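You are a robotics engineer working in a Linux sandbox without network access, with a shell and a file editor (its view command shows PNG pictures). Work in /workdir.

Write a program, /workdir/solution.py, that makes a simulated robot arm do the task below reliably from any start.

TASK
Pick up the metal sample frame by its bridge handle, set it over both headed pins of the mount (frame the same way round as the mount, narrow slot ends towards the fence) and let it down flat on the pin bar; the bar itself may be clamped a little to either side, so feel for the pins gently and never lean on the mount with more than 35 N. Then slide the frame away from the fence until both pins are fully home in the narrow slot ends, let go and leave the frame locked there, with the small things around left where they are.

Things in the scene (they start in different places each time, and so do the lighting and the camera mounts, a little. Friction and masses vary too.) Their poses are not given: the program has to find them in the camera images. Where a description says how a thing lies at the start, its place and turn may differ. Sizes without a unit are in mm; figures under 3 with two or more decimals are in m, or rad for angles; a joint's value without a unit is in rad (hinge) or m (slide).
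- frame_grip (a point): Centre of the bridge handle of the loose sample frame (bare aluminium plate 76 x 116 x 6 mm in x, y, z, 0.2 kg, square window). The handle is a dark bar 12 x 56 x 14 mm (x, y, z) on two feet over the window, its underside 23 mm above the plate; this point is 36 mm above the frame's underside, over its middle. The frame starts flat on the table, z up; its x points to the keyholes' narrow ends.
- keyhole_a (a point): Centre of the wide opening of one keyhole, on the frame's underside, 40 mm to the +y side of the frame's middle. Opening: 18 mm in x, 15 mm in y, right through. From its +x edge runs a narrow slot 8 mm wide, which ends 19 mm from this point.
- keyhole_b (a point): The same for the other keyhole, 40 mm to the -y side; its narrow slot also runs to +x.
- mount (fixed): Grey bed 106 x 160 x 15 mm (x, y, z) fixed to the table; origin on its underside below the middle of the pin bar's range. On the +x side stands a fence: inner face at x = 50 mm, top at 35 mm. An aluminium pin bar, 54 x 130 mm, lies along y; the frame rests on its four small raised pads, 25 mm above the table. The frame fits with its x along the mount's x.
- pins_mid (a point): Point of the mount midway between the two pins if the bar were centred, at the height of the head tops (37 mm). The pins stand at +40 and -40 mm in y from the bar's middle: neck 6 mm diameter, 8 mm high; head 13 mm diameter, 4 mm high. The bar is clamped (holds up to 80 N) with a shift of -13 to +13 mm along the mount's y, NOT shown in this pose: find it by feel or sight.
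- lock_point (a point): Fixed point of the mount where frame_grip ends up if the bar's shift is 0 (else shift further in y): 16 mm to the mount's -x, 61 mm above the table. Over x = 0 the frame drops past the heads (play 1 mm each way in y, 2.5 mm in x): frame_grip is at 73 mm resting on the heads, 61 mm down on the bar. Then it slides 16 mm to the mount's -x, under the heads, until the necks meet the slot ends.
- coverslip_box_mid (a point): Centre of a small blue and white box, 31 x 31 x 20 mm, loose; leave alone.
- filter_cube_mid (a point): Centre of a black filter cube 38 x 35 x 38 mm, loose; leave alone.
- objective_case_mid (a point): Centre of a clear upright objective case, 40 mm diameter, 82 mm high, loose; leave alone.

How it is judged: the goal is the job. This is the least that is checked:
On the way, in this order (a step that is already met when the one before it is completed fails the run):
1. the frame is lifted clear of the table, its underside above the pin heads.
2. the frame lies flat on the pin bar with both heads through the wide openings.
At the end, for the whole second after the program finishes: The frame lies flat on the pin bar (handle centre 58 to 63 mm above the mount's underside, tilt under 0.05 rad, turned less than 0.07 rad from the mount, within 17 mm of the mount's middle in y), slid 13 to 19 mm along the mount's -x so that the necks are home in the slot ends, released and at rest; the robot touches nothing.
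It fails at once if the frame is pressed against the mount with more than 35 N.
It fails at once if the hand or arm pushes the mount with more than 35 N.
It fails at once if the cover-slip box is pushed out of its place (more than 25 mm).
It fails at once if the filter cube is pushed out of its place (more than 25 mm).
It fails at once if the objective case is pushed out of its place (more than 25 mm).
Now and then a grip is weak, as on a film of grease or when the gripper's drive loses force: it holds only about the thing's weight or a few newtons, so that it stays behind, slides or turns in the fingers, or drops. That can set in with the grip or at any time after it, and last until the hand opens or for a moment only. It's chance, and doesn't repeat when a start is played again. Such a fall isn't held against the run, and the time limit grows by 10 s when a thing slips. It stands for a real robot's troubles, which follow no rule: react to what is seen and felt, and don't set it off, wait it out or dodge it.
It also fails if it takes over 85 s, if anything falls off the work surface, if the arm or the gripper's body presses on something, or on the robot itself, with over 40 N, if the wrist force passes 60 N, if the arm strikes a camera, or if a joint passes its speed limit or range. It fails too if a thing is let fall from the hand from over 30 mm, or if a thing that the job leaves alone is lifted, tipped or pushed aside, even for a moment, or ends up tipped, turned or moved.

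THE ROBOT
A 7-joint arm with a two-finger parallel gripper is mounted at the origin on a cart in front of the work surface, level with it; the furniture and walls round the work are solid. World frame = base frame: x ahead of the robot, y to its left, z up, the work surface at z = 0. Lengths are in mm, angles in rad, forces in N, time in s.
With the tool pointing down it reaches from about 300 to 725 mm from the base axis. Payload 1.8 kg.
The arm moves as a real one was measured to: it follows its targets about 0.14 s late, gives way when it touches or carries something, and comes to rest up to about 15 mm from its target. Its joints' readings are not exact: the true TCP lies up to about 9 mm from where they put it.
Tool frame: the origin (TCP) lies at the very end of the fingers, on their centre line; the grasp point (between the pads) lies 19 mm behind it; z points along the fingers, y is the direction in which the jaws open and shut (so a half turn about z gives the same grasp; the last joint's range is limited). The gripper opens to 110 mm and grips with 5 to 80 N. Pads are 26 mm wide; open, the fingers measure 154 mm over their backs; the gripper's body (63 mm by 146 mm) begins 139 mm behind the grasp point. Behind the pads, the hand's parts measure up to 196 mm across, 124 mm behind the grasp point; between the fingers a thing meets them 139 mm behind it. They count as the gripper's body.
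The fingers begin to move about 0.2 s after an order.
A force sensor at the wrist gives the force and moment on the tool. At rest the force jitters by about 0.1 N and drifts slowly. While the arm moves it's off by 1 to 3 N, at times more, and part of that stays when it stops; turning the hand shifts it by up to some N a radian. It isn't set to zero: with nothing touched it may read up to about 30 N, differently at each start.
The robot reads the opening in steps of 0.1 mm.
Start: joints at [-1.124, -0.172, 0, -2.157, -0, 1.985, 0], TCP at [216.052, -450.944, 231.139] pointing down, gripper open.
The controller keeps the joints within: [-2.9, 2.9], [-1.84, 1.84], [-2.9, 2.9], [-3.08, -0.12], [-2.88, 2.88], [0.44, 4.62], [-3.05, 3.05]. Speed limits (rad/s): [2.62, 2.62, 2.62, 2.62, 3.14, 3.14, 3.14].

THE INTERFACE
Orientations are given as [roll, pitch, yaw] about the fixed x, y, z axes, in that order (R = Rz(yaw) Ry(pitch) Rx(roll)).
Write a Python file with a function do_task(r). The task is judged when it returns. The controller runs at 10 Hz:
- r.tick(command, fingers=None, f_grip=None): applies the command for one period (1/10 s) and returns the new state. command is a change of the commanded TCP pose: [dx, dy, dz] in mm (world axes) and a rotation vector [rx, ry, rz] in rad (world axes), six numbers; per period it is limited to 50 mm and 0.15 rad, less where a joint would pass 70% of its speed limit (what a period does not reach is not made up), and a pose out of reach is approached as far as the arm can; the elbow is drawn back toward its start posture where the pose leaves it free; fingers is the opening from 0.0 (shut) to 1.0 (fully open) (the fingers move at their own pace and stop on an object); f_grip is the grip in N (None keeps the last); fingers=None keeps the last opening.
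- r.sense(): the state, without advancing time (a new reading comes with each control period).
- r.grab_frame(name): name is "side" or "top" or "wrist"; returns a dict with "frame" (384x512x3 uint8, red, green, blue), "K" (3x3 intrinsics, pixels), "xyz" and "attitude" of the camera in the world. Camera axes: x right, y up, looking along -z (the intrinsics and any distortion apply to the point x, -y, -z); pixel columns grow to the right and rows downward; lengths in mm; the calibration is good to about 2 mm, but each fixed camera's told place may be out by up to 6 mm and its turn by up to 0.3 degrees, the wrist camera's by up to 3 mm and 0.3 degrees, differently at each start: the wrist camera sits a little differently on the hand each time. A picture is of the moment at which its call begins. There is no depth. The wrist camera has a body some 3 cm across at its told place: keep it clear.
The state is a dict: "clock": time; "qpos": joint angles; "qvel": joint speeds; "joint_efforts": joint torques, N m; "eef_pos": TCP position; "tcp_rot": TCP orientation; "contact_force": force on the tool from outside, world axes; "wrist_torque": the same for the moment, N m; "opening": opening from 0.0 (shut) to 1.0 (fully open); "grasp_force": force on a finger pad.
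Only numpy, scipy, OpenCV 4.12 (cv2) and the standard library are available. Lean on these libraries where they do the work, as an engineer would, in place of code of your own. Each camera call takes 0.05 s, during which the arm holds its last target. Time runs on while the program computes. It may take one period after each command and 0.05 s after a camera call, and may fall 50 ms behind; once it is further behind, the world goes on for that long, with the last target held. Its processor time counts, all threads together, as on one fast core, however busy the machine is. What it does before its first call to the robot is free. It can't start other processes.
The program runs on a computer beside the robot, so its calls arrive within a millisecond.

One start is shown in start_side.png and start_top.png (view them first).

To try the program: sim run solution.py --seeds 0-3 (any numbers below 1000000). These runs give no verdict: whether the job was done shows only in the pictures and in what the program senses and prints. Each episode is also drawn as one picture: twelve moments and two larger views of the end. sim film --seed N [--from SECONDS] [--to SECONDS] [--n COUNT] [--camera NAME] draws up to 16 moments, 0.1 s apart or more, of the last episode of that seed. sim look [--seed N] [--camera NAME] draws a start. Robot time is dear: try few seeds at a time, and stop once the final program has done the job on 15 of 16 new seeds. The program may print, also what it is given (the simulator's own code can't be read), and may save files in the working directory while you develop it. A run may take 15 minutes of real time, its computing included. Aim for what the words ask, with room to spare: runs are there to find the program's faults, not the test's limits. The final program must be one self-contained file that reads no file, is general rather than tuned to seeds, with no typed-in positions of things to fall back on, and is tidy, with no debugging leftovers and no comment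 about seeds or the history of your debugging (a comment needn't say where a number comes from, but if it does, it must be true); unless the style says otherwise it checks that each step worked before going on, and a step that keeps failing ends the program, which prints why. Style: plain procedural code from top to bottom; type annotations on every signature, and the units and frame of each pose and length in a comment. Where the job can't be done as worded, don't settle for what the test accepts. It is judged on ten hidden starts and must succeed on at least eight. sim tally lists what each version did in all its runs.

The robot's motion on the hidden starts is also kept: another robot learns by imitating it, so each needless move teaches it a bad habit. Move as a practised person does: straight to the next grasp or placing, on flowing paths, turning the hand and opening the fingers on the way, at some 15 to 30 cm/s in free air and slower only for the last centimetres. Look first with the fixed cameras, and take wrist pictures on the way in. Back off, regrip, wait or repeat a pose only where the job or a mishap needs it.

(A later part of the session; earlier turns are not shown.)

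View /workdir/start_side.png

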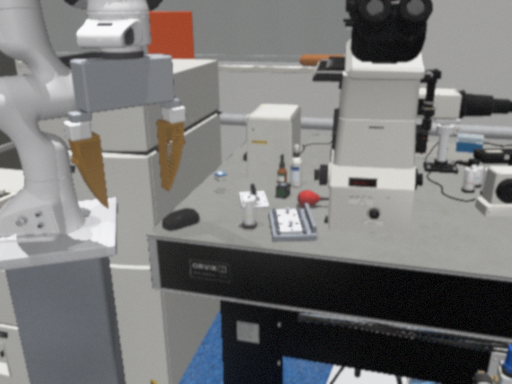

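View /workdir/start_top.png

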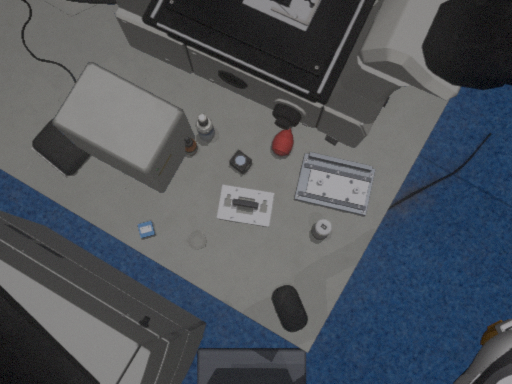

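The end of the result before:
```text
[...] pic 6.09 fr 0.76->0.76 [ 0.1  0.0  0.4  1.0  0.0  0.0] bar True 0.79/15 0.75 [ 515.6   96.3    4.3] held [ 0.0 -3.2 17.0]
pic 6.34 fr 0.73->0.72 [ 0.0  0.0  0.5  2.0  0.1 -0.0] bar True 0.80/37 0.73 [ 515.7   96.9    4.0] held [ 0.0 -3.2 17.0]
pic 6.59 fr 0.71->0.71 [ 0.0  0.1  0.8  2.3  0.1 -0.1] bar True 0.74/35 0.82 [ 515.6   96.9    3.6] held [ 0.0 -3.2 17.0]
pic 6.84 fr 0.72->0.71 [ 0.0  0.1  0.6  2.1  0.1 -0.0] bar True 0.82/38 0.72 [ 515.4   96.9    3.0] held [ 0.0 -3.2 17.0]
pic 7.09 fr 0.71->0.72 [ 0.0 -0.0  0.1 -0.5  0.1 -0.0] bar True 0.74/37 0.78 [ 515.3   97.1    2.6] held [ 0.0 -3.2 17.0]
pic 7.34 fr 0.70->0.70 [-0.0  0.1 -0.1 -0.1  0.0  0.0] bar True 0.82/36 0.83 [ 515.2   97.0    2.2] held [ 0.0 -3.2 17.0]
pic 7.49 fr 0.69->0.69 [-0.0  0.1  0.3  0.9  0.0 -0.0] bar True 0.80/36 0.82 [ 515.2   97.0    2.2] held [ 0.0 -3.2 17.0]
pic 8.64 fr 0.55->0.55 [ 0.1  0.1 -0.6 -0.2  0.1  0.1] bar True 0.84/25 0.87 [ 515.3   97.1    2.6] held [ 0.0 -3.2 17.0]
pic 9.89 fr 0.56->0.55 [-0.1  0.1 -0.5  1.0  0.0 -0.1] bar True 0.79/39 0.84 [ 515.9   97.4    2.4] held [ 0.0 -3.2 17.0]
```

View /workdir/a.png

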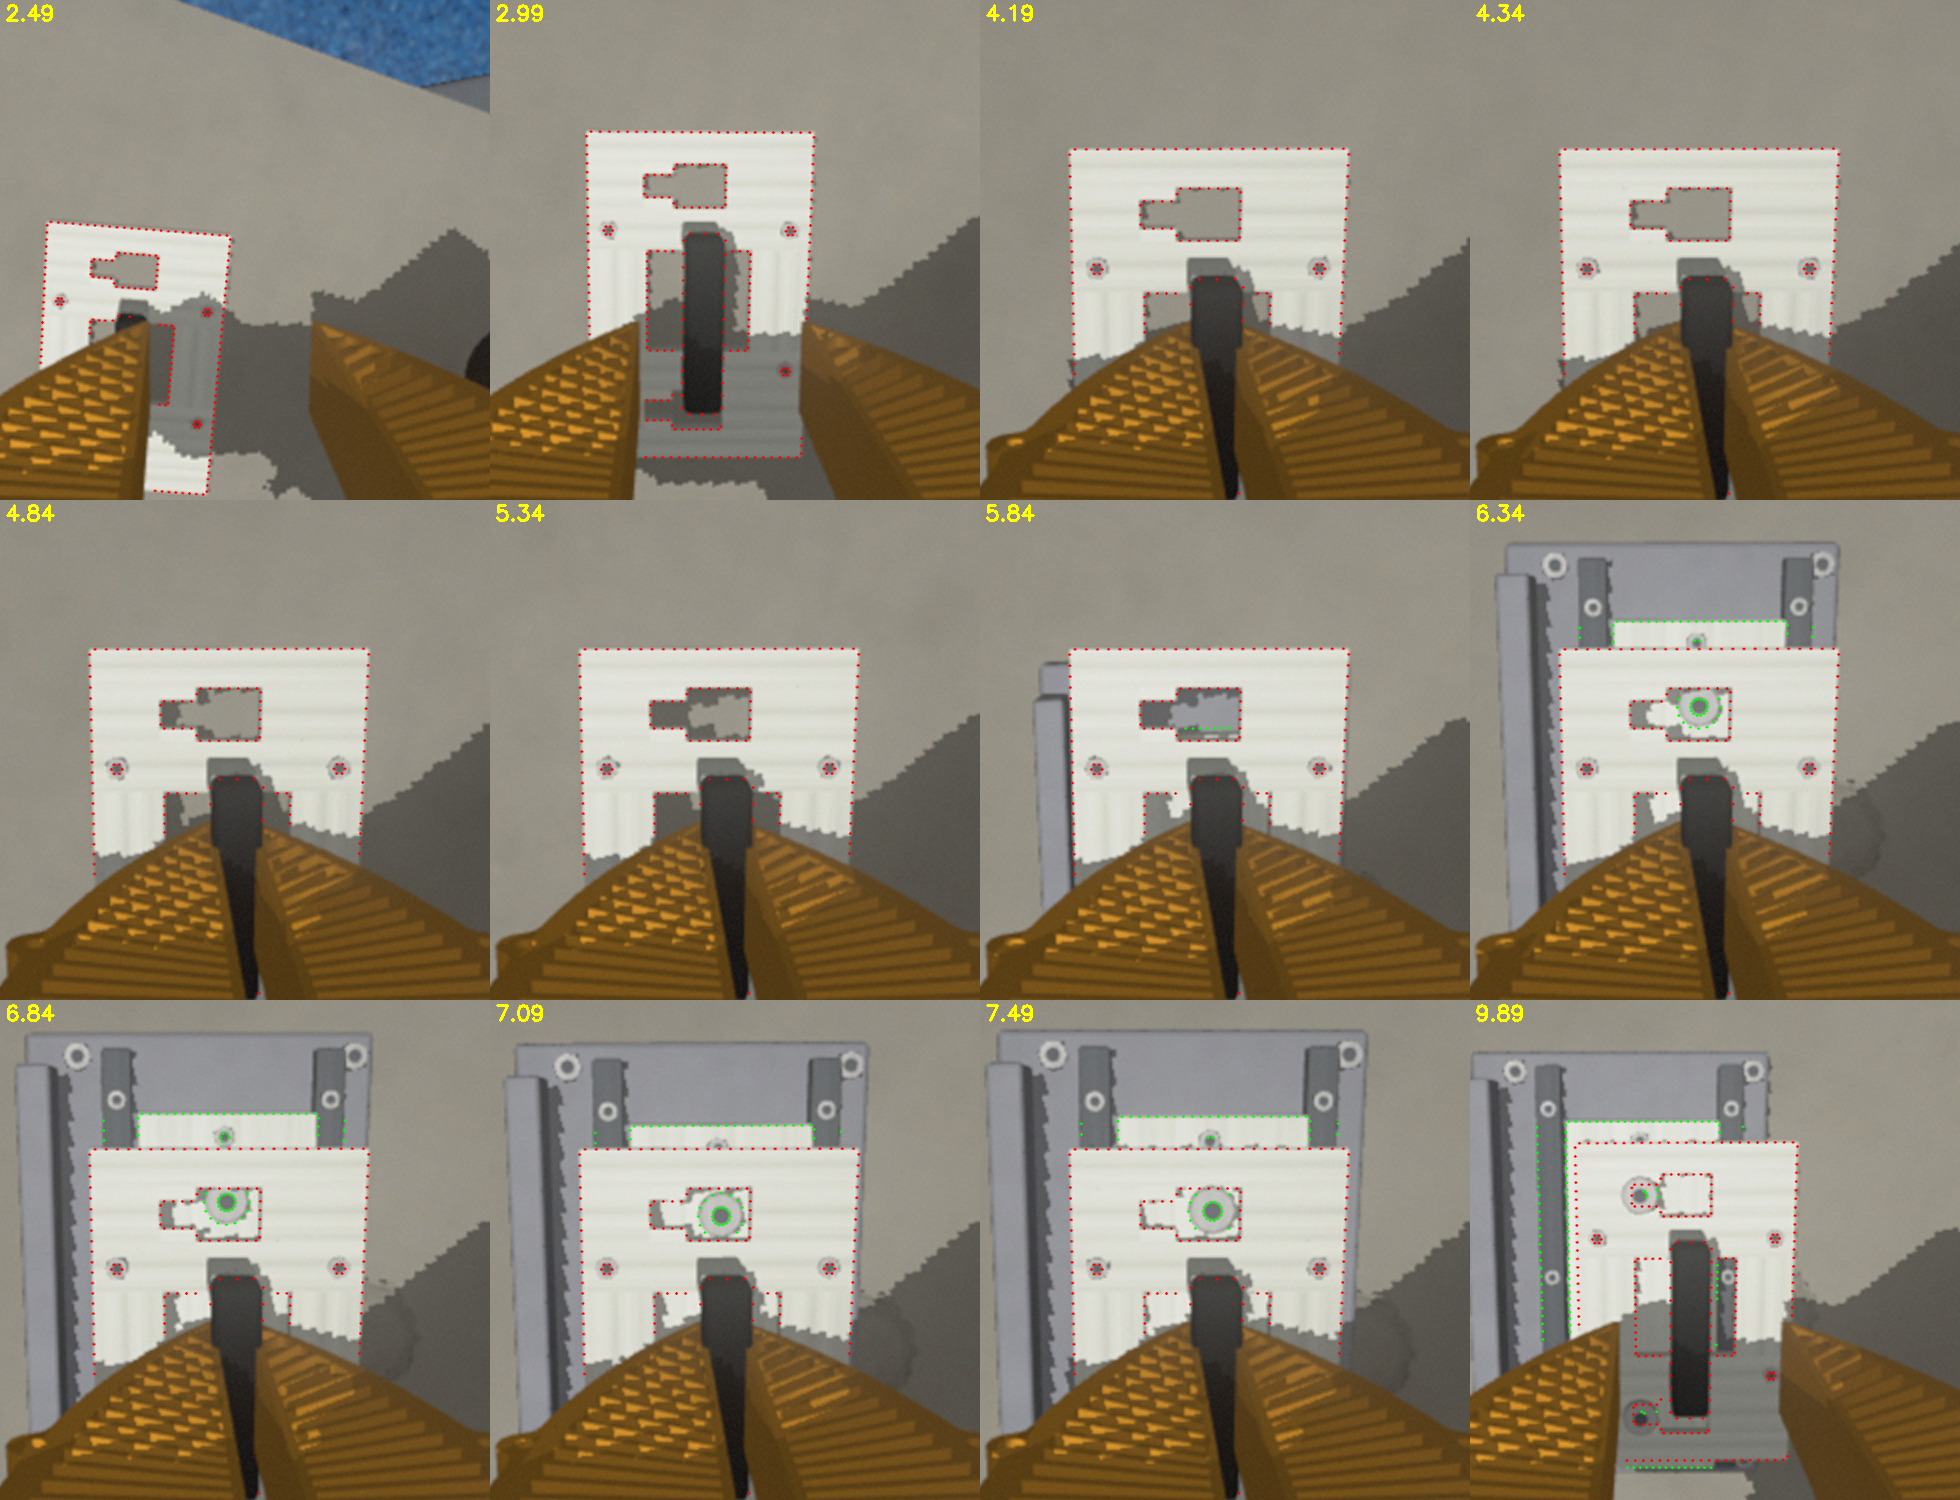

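```bash
cd /workdir; export OMP_NUM_THREADS=1 OPENBLAS_NUM_THREADS=1; timeout 2500 python3 armsim2.py 0 1 2 3 4; for s in 2 4; do python3 show.py $s 6.6 9.2 | grep -v pic| cut -c1-130; done; python3 show.py 3 7.5 16 | grep 'pic \|let_g'
```

View /workdir/a.png

```text
[ 1.024  1.283  0.463  0.904  0.836  0.372  0.37   0.596  1.017 -0.193 -0.313 -0.048  0.051 -0.018  0.029  0.518  0.796  0.08   0.865  1.027  0.863  0.971  0.052  0.853  2.696  1.606  2.241  0.791
  0.012  0.213  0.037] [0.435 0.516 0.495 0.159 0.097 0.062 0.171 0.199 0.328 0.241]
6.72 carry [545.4 -87.1  85.1] e [-0.8  2.9  0.6] F [ 1.1  0.1 -1.0] rel [-7.4 56.9 65.6 -0.6 -0.3  7.4] o9.5 g50
6.83 carry [ 549.2 -105.8   84.6] e [-0.9  3.3  0.1] F [ 1.4 -1.0  0.8] rel [-5.0 38.0 65.1 -0.3 -0.1  4.9] o9.5 g50
6.97 carry [ 553.9 -127.8   83.3] e [-0.5  2.0 -0.3] F [-1.2 -2.2 -0.2] rel [-2.1 15.7 63.8 -0.2 -0.1  2.2] o9.5 g50
7.08 carry [ 555.7 -136.8   81.2] e [-0.4  1.3 -0.1] F [-0.0 -0.5  0.1] rel [-1.0  6.6 61.7 -0.1 -0.0  0.9] o9.5 g50
7.22 carry [ 556.2 -143.2   76.3] e [-1.0  0.1  0.9] F [-1.0 -0.3  0.1] rel [-1.8  1.1 57.0 -0.2  0.2 -0.1] o9.5 g50
7.33 carry [ 557.8 -143.9   72.5] e [ 0.7 -0.5  1.8] F [-0.8  0.4  0.1] rel [-0.2  0.2 53.2 -0.3 -0.1 -0.2] o9.5 g50
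7.47 line_ [ 558.9 -144.1   66.6] e [ 1.4 -0.5  1.7] F [ 0.4 -0.4  0.1] rel [ 1.1  0.7 48.8  3.9 -0.1 -0.1] o9.5 g50
7.58 seat  [ 558.4 -143.9   63.6] e [ 0.5  0.0  0.7] F [ 0.7 -0.2 -0.2] rel [ 0.6  0.9 45.7  3.9  0.0 -0.1] o9.5 g50
7.72 seat  [ 557.0 -145.2   61.0] e [-0.9 -1.1 -0.6] F [-0.1 -0.7 -0.9] rel [-0.7 -0.6 43.7  3.1  0.0 -0.1] o9.5 g50
7.83 seat  [ 557.2 -147.0   59.5] e [-0.7 -2.7 -0.9] F [-0.7 -0.9  0.2] rel [-0.8 -2.7 42.2  1.3  0.1 -0.2] o9.5 g50
7.97 seat  [ 558.4 -142.7   57.7] e [ 0.7  1.4 -0.5] F [-0.2  0.4  0.2] rel [ 0.8  1.2 40.6  0.1 -0.0 -0.1] o9.5 g50
8.07 seat  [ 558.7 -141.8   57.0] e [ 1.0  2.3  0.9] F [-0.2  0.4  0.9] rel [ 1.2  2.1 39.9 -0.1 -0.2  0.1] o9.5 g50
8.22 seat  [ 557.9 -144.4   54.6] e [ 0.2 -0.4  2.5] F [-0.4 -0.5  0.5] rel [ 0.3 -0.4 38.0 -0.2 -0.1 -0.3] o9.5 g50
8.32 seat  [ 557.9 -144.6   51.0] e [ 0.2 -0.6  1.9] F [ 0.0  0.5  0.1] rel [ 0.3 -0.6 34.3 -0.1 -0.2 -0.3] o9.5 g50
8.47 seat  [ 557.8 -145.0   45.7] e [ 0.2 -0.9  1.3] F [-1.9  1.3  6.6] rel [ 0.2 -0.9 29.1 -0.1 -0.1 -0.5] o9.5 g50
8.62 slide [ 558.0 -145.0   45.9] e [ 0.2 -0.1  0.1] F [-2.0  0.5  6.9] rel [ 0.3 -0.9 29.2 -0.1 -0.2 -0.5] o9.5 g50
8.72 slide [ 558.0 -145.0   46.0] e [ 0.2 -0.1  0.2] F [-1.0  1.2  4.8] rel [ 0.3 -1.0 29.3 -0.1 -0.2 -0.5] o9.5 g50
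8.82 slide [ 557.6 -144.9   46.0] e [ 0.4  0.0  0.3] F [ 1.3  1.0  3.1] rel [-0.0 -0.8 29.4 -0.1 -0.1 -0.5] o9.5 g50
8.93 slide [ 557.4 -144.8   46.1] e [ 1.7  0.2  0.4] F [ 1.6 -0.1  2.7] rel [-0.2 -0.7 29.5 -0.2 -0.3 -0.5] o9.5 g50
9.03 slide [ 556.4 -144.8   46.1] e [ 3.2  0.4  0.4] F [ 1.5 -0.3  2.8] rel [-1.2 -0.6 29.5 -0.2 -0.6 -0.5] o9.5 g50
9.12 slide [ 553.2 -144.9   46.1] e [ 3.3  0.5  0.4] F [ 2.1 -0.4  2.5] rel [-4.3 -0.4 29.5 -0.2 -0.5 -0.4] o9.5 g50
6.60 carry [499.8 -35.4  83.4] e [-0.6  1.3  0.2] F [ 0.7 -0.1 -0.4] rel [  9.4 122.8  65.2  -0.6  -0.5  12.0] o9.5 g50
6.75 carry [495.6 -74.3  83.5] e [-2.2  1.7  0.3] F [-1.1 -1.0 -0.1] rel [ 4.6 83.9 65.3 -0.5 -0.5  8.5] o9.5 g50
6.85 carry [493.6 -96.0  84.4] e [-2.6  3.4  1.2] F [ 0.2 -0.0 -0.3] rel [ 2.3 62.2 66.2 -0.5 -0.5  6.3] o9.5 g50
7.00 carry [ 493.6 -124.6   85.4] e [-0.7  3.2  2.2] F [ 2.0 -1.4  0.8] rel [ 1.9 33.6 67.2 -0.4 -0.4  3.6] o9.5 g50
7.10 carry [ 493.8 -139.0   84.0] e [ 0.4  2.5  1.2] F [-0.0 -1.4 -0.3] rel [ 1.9 19.2 65.8 -0.3 -0.3  2.1] o9.5 g50
7.25 carry [ 491.8 -153.2   79.6] e [-0.8  0.9  0.1] F [ 0.0 -0.8  0.0] rel [-2.9  8.0 61.9 -0.0  0.1  0.6] o9.5 g50
7.35 carry [ 491.9 -157.5   76.1] e [-0.5  0.2  0.5] F [ 0.3 -0.6  0.3] rel [-2.9  3.8 58.3 -0.1 -0.0  0.0] o9.5 g50
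7.50 carry [ 493.8 -159.0   70.4] e [ 0.4  0.5  1.9] F [-0.3  0.0  0.4] rel [-1.0  2.3 52.7 -0.2 -0.3 -0.3] o9.5 g50
7.60 line_ [ 494.1 -159.2   66.3] e [-0.3  1.5  1.9] F [ 0.5  0.8  0.5] rel [-0.7  2.1 48.5 -0.2 -0.2 -0.3] o9.5 g50
7.75 line_ [ 494.0 -159.3   60.8] e [-0.9  2.0 -0.3] F [ 0.4 -0.0 -1.0] rel [-0.4  2.0 43.2 -0.2  0.1 -0.4] o9.5 g50
7.85 line_ [ 493.3 -159.5   59.5] e [-1.5  1.8 -1.3] F [ 0.2  0.1 -0.5] rel [-1.0  1.8 41.8 -0.1  0.3 -0.3] o9.5 g50
8.00 line_ [ 493.4 -160.5   59.7] e [-1.1  0.9 -1.0] F [-0.3  0.4  0.2] rel [-0.6  0.9 42.6 -0.1  0.3 -0.3] o9.5 g50
8.10 line_ [ 493.4 -160.8   59.8] e [-0.9  0.6 -0.9] F [-0.2 -0.2  0.0] rel [-0.6  0.6 42.7 -0.1  0.3 -0.3] o9.5 g50
8.25 seat  [ 493.4 -160.8   59.8] e [-0.7  0.6 -0.9] F [ 0.2  0.1  0.2] rel [-0.5  0.6 43.1 -0.1  0.3 -0.3] o9.5 g50
8.35 seat  [ 493.5 -160.7   59.8] e [-0.6  0.7 -0.9] F [-0.1  0.2 -0.0] rel [-0.5  0.7 43.1 -0.1  0.3 -0.3] o9.5 g50
8.50 seat  [ 493.8 -160.9   59.9] e [-0.2  0.5 -0.1] F [-0.6  0.2 -0.0] rel [ 0.0  0.5 43.7 -0.1  0.2 -0.2] o9.5 g50
8.60 seat  [ 494.5 -161.4   60.0] e [ 0.6  0.0  1.3] F [-0.2 -0.4 -0.1] rel [ 0.8 -0.0 43.8 -0.2 -0.1 -0.2] o9.5 g50
8.75 seat  [ 495.2 -161.8   58.4] e [ 1.4 -0.3  2.7] F [ 0.0  0.1  0.1] rel [ 1.5 -0.4 42.7 -0.3 -0.2 -0.1] o9.5 g50
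8.85 seat  [ 495.4 -161.8   55.4] e [ 1.7 -0.4  2.4] F [-0.2  0.3  0.4] rel [ 1.7 -0.4 39.7 -0.2 -0.2 -0.1] o9.5 g50
9.00 seat  [ 494.7 -161.5   49.3] e [ 1.0 -0.1  0.9] F [ 0.3 -0.2 -0.2] rel [ 1.1 -0.2 33.9 -0.2 -0.1 -0.1] o9.5 g50
9.10 seat  [ 494.5 -161.5   45.5] e [ 0.8 -0.1  0.4] F [ 0.2 -0.3  0.8] rel [ 0.8 -0.2 30.2 -0.2 -0.0 -0.1] o9.5 g50
9.32 let_g [ 446.8  113.7   46.8] e [ 0.3 -0.0  0.1] F [ 2.6  0.4 -0.4] rel [-16.4   0.5  26.3   0.3  -1.2   0.6] o9.5 g50
9.43 let_g [ 447.1  113.5   46.8] e [ 0.5 -0.3  0.1] F [ 0.9  0.4  0.3] rel [-16.1   0.3  26.4   0.3  -1.2   0.5] o9.5 g50
9.53 let_g [ 447.1  113.4   46.8] e [ 0.5 -0.4  0.1] F [-0.2 -0.4  2.0] rel [-16.1   0.2  26.4   0.3  -1.2   0.5] o33.6 g0
pic 7.72 fr 0.48->0.48 [ 0.0  0.1  0.2  0.7  0.0  0.1] bar True 0.82/36 0.83 [ 464.2  110.7    3.8] held [-0.8 -1.1 16.5]
pic 8.03 fr 0.43->0.49 [ 0.3  0.6  0.5  1.8 -0.1  0.2] bar True 0.75/37 0.82 [ 464.1  110.6    3.7] held [-0.8 -1.1 16.5]
pic 9.18 fr 0.37->0.37 [ 0.1  0.2 -0.4  0.5 -0.1  0.0] bar True 0.79/27 0.87 [ 464.3  110.7    3.9] held [-0.8 -1.1 16.5]
pic 10.43 fr 0.34->0.49 [ 1.0  0.4 -0.6  1.3  0.5 -0.1] bar True 0.82/37 0.86 [ 465.0  110.9    4.0] held [-0.8 -1.1 16.5]
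```

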